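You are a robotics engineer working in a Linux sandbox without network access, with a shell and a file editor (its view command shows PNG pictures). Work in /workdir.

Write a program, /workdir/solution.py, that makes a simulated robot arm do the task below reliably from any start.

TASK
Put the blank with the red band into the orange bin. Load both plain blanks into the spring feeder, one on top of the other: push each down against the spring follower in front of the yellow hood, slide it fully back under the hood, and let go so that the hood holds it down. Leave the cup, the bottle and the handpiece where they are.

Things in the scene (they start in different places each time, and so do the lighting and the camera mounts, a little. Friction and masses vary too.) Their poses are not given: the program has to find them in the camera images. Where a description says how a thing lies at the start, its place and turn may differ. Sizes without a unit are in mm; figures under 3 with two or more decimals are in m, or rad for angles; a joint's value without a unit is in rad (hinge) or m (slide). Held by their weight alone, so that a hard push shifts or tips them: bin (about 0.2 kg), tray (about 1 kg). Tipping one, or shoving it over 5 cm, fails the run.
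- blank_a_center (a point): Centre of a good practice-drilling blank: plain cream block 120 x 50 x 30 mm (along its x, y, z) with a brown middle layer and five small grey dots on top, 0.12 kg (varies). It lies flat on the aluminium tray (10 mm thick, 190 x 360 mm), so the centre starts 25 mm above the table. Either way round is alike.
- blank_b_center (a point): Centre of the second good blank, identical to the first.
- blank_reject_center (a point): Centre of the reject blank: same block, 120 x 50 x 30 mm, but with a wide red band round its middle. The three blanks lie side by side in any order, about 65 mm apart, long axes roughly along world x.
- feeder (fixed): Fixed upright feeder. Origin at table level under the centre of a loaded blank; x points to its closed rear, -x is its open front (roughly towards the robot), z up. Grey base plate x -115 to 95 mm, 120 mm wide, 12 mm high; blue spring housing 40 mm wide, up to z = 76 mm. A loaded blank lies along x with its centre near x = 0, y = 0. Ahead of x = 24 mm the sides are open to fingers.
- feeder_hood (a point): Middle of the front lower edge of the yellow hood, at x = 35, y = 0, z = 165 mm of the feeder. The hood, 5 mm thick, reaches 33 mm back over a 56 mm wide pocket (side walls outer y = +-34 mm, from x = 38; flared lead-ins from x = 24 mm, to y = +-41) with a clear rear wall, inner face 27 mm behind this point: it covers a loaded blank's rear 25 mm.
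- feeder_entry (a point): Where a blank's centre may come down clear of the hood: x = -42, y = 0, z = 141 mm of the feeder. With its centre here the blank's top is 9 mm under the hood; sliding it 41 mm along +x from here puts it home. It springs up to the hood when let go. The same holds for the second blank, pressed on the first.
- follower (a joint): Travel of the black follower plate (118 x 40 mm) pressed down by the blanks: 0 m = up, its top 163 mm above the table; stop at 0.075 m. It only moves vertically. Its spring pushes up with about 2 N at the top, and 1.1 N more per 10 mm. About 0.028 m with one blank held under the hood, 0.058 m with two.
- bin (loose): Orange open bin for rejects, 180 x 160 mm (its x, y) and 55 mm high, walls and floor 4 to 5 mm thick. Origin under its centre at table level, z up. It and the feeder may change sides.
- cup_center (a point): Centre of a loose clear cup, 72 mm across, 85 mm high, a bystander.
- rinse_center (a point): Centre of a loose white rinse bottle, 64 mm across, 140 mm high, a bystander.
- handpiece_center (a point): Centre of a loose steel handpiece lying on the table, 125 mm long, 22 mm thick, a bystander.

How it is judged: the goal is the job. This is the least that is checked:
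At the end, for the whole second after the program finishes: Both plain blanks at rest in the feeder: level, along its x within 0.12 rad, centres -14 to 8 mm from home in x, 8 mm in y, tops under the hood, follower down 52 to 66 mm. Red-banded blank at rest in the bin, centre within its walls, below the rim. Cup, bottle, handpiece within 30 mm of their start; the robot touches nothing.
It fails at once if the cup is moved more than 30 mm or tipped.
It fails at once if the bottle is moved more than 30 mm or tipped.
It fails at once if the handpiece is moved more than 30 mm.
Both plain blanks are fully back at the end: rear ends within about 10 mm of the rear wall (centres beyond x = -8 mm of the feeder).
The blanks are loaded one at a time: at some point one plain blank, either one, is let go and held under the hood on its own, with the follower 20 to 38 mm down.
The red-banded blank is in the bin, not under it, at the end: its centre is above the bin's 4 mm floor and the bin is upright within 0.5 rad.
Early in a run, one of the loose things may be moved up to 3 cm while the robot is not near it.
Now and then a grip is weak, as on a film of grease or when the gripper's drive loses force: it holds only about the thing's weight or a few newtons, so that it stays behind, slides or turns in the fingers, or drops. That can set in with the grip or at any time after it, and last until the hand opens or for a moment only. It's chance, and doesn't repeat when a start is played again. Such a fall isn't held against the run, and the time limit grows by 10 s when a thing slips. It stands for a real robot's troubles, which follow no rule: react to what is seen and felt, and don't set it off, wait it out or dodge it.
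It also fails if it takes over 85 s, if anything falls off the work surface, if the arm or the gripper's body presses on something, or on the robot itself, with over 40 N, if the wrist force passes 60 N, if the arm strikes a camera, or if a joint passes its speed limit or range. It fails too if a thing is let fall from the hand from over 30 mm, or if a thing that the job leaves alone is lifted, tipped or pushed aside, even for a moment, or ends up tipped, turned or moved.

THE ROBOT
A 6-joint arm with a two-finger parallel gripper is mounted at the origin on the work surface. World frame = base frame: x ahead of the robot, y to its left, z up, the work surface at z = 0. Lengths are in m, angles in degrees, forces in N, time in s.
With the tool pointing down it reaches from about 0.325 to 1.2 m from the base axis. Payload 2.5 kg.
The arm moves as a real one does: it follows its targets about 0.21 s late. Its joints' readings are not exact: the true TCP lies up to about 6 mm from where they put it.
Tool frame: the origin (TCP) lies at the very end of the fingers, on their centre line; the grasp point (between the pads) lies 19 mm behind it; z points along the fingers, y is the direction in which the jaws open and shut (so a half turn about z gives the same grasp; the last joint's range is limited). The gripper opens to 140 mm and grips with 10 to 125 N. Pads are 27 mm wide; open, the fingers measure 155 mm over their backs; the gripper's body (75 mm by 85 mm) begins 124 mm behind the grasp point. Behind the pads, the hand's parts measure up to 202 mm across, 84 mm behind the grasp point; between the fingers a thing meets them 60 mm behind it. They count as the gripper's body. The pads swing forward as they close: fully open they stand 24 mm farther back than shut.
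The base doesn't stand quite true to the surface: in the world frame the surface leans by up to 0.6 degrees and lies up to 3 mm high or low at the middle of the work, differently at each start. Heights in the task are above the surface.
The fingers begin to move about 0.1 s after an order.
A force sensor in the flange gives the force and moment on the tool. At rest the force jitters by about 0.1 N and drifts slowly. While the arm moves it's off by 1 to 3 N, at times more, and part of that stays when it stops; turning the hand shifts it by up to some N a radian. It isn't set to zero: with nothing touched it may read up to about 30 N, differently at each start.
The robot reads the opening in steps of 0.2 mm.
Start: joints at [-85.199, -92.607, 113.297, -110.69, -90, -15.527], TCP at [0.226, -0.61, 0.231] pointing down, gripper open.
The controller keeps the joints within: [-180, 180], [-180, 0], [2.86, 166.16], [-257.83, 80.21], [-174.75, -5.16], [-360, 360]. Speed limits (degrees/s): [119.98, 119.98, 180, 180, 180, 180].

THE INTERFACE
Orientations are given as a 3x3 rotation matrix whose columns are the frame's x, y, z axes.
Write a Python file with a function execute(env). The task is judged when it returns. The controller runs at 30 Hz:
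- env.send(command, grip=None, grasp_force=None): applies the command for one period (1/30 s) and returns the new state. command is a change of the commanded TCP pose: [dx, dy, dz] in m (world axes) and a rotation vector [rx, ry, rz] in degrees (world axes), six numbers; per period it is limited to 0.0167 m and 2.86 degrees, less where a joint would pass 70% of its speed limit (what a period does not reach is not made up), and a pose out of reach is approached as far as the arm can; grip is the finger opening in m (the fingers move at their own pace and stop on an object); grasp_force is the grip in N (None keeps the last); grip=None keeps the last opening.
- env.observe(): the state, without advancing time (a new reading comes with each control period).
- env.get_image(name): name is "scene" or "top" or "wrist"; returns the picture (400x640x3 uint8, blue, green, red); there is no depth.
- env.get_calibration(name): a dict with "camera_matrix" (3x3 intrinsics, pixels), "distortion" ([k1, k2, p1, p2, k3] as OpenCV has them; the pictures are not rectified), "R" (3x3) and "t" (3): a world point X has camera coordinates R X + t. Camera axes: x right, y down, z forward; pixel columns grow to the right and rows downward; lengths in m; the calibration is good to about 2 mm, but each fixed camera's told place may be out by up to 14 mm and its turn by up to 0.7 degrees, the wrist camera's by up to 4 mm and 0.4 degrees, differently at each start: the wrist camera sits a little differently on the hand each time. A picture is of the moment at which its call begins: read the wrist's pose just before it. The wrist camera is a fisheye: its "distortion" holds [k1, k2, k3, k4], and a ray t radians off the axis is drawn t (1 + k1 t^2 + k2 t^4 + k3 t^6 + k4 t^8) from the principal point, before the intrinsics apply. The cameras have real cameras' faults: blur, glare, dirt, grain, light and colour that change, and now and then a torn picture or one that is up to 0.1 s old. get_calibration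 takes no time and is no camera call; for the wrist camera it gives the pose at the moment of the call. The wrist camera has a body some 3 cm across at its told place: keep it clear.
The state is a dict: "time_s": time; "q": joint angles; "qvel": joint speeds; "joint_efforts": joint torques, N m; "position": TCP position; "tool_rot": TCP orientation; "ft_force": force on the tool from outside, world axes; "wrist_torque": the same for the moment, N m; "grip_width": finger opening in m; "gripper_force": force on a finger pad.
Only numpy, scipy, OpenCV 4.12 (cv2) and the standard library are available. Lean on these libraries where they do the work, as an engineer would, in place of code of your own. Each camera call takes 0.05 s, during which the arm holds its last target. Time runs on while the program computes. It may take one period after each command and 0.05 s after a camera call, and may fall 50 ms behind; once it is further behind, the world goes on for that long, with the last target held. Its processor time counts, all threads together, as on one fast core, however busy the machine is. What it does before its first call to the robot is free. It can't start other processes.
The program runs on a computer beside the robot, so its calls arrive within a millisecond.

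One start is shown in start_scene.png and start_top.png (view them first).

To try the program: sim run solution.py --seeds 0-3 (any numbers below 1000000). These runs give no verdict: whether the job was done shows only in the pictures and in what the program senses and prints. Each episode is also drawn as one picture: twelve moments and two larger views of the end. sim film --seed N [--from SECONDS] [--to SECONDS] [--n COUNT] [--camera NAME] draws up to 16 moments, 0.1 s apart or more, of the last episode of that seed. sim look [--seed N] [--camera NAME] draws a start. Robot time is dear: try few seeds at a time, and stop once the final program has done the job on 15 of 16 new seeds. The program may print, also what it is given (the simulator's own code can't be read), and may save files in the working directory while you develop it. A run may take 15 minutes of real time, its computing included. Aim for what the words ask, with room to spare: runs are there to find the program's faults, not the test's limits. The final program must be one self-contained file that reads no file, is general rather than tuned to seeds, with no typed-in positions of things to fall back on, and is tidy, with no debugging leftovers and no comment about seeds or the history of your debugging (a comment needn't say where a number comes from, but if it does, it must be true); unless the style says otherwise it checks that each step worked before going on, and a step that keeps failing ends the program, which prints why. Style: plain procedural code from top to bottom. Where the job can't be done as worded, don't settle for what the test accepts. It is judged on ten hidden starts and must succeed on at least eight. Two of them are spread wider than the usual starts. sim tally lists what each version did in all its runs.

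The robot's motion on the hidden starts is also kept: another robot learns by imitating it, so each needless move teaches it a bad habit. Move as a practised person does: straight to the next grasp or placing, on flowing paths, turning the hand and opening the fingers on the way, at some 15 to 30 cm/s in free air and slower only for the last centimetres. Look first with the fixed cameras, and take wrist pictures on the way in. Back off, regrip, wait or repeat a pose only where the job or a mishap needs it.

View /workdir/start_scene.png

View /workdir/start_top.png

```bash
cd /workdir; ls -la; sim --help; sim run --help; sim look --help; sim film --help; nproc; python3 -V
```

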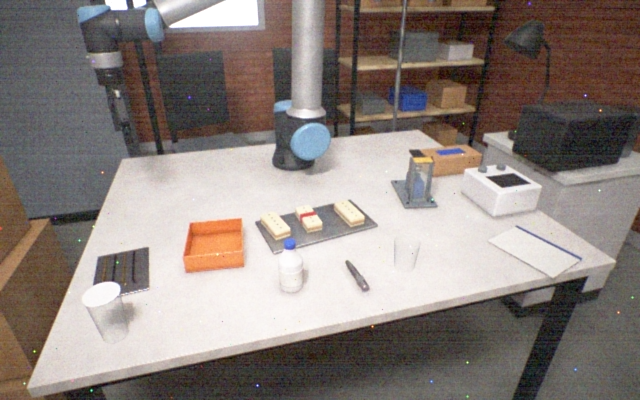

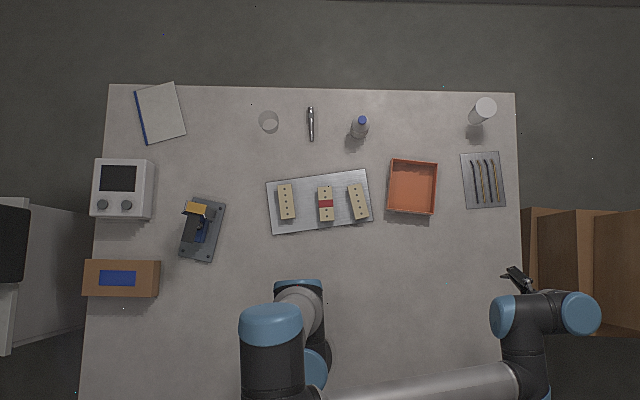

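```text
total 776
drwxr-xr-x  3 agent agent   4096 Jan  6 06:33 .
drwxr-xr-x 23 root  root    4096 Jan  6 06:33 ..
drwxr-xr-x  2 agent agent   4096 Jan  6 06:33 pics
-rw-r--r--  1 agent agent 410567 Jan  1  1970 start_scene.png
-rw-r--r--  1 agent agent 365684 Jan  1  1970 start_top.png
usage: sim [-h] {run,look,film,tally} ...

positional arguments:
  {run,look,film,tally}

options:
  -h, --help            show this help message and exit
usage: sim run [-h] [--seeds SEEDS] [--film] program

positional arguments:
  program

options:
  -h, --help     show this help message and exit
  --seeds SEEDS
  --film
usage: sim look [-h] [--seed SEED] [--camera CAMERA]

options:
  -h, --help       show this help message and exit
  --seed SEED
  --camera CAMERA
usage: sim film [-h] [--seed SEED] [--from START] [--to STOP] [--n N]
                [--camera CAMERA]

options:
  -h, --help       show this help message and exit
  --seed SEED
  --from START
  --to STOP
  --n N
  --camera CAMERA
4
Python 3.13.15
```

```bash
cd /workdir; mkdir -p data; cat > grab.py <<'E'
import numpy as np, cv2, pickle, time, os
def execute(env):
    s=env.observe()
    d={'s':s}
    for n in ('top','scene','wrist'):
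        d[n]=[(env.get_calibration(n),env.get_image(n)) for _ in range(3)]
    k=len([f for f in os.listdir('/workdir/data') if f.startswith('g')])
    pickle.dump(d,open('/workdir/data/g%d_%d.pkl'%(k,os.getpid()),'wb'))
    np.set_printoptions(precision=4,suppress=True)
    print(s)
    for n in ('top','scene','wrist'): print(n,d[n][0][0], -np.array(d[n][0][0]['R']).T@d[n][0][0]['t'])
E
time sim run grab.py --seeds 0-1; ls data pics; python3 -c "import cv2,scipy,matplotlib"
```

```text
seed 0: ran (1.75 s)
  peaks (forces smoothed over 0.04 s; joint_speed as a share of its limit): {'wrist_N': 0.03, 'joint_speed': 0.0}
  printed:
    {'time_s': 0.0, 'q': array([ -85.1992,  -92.6074,  113.2974, -110.6896,  -90.0003,  -15.5282]), 'qvel': array([ 0.097 , -0.052 , -0.1896, -0.0929, -0.1213, -0.0014]), 'joint_efforts': array([ -0.1761, -39.9976, -44.8444,  -4.3098,  -0.0146,   0.008 ]), 'position': array([ 0.2258, -0.6095,  0.2312]), 'tool_rot': array([[ 0.3474, -0.9377, -0.    ],
           [-0.9377, -0.3474,  0.    ],
           [-0.    ,  0.    , -1.    ]]), 'ft_force': array([  6.6297,  12.2062, -20.4112]), 'wrist_torque': array([ 0.4069, -0.0335,  0.1132]), 'gripper_force': 0.0, 'grip_width': 0.14012}
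    top {'camera_matrix': array([[489.59,   0.  , 316.41],
           [  0.  , 489.59, 177.19],
           [  0.  ,   0.  ,   1.  ]]), 'distortion': array([0., 0., 0., 0., 0.]), 'R': array([[ 0.0052, -1.    , -0.0049],
           [-0.986 , -0.0043, -0.1667],
           [ 0.1667,  0.0057, -0.986 ]]), 't': array([-0.0397,  0.6001,  1.674 ])} [ 0.3129 -0.0467  1.7504]
    scene {'camera_matrix': array([[391.58,   0.  , 319.92],
           [  0.  , 391.13, 198.51],
           [  0.  ,   0.  ,   1.  ]]), 'distortion': array([-0.0539,  0.0591, -0.0008,  0.0007, -0.0192]), 'R': array([[ 0.2985,  0.9543,  0.0157],
           [ 0.4685, -0.1322, -0.8735],
           [-0.8315,  0.2681, -0.4865]]), 't': array([-0.1366, -0.1666,  1.7389])} [ 1.5647 -0.3579  0.7026]
    wrist {'camera_matrix': array([[419.3,   0. , 319.5],
           [  0. , 419. , 199.5],
           [  0. ,   0. ,   1. ]]), 'distortion': array([-0.012,  0.   ,  0.   ,  0.   ]), 'R': array([[-0.9376, -0.3478, -0.0008],
           [-0.3399,  0.9159,  0.2134],
           [-0.0735,  0.2004, -0.977 ]]), 't': array([-0.0186,  0.607 ,  0.5983])} [ 0.2329 -0.6823  0.4549]
seed 1: ran (1.75 s)
  peaks (forces smoothed over 0.04 s; joint_speed as a share of its limit): {'wrist_N': 0.03, 'joint_speed': 0.0}
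  printed:
    {'time_s': 0.0, 'q': array([ -85.1987,  -92.6069,  113.2968, -110.69  ,  -90.0001,  -15.5269]), 'qvel': array([-0.0358,  0.0347, -0.1456, -0.0029,  0.2418,  0.147 ]), 'joint_efforts': array([  0.3601, -40.4568, -44.7397,  -4.2943,   0.0284,   0.0189]), 'position': array([ 0.2258, -0.6095,  0.2312]), 'tool_rot': array([[ 0.3474, -0.9377, -0.    ],
           [-0.9377, -0.3474, -0.    ],
           [ 0.    ,  0.    , -1.    ]]), 'ft_force': array([  1.6696, -12.0188,  -5.2736]), 'wrist_torque': array([0.0379, 0.0039, 0.0193]), 'gripper_force': 0.0, 'grip_width': 0.14012}
    top {'camera_matrix': array([[489.59,   0.  , 316.41],
           [  0.  , 489.59, 177.19],
           [  0.  ,   0.  ,   1.  ]]), 'distortion': array([0., 0., 0., 0., 0.]), 'R': array([[ 0.0146, -0.9998,  0.0132],
           [-0.9864, -0.0165, -0.1635],
           [ 0.1637, -0.0106, -0.9865]]), 't': array([-0.0396,  0.5939,  1.6501])} [ 0.3163 -0.0123  1.7254]
    scene {'camera_matrix': array([[391.58,   0.  , 319.92],
           [  0.  , 391.13, 198.51],
           [  0.  ,   0.  ,   1.  ]]), 'distortion': array([-0.0539,  0.0591, -0.0008,  0.0007, -0.0192]), 'R': array([[ 0.2973,  0.9546, -0.0164],
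           [ 0.4835, -0.1653, -0.8596],
           [-0.8233,  0.2477, -0.5107]]), 't': array([-0.1365, -0.2177,  1.7152])} [ 1.558  -0.3305  0.6867]
    wrist {'camera_matrix': array([[419.3,   0. , 319.5],
           [  0. , 419. , 199.5],
           [  0. ,   0. ,   1. ]]), 'distortion': array([-0.012,  0.   ,  0.   ,  0.   ]), 'R': array([[-0.9376, -0.3478, -0.0008],
           [-0.3399,  0.9159,  0.2134],
           [-0.0735,  0.2004, -0.977 ]]), 't': array([-0.0186,  0.607 ,  0.5983])} [ 0.2329 -0.6823  0.4549]
2 run
data:
g0_864.pkl
g1_867.pkl

pics:

real	0m5.775s
user	0m0.032s
sys	0m0.000s
Traceback (most recent call last):
  File "<string>", line 1, in <module>
    import cv2,scipy,matplotlib
ModuleNotFoundError: No module named 'matplotlib'
```

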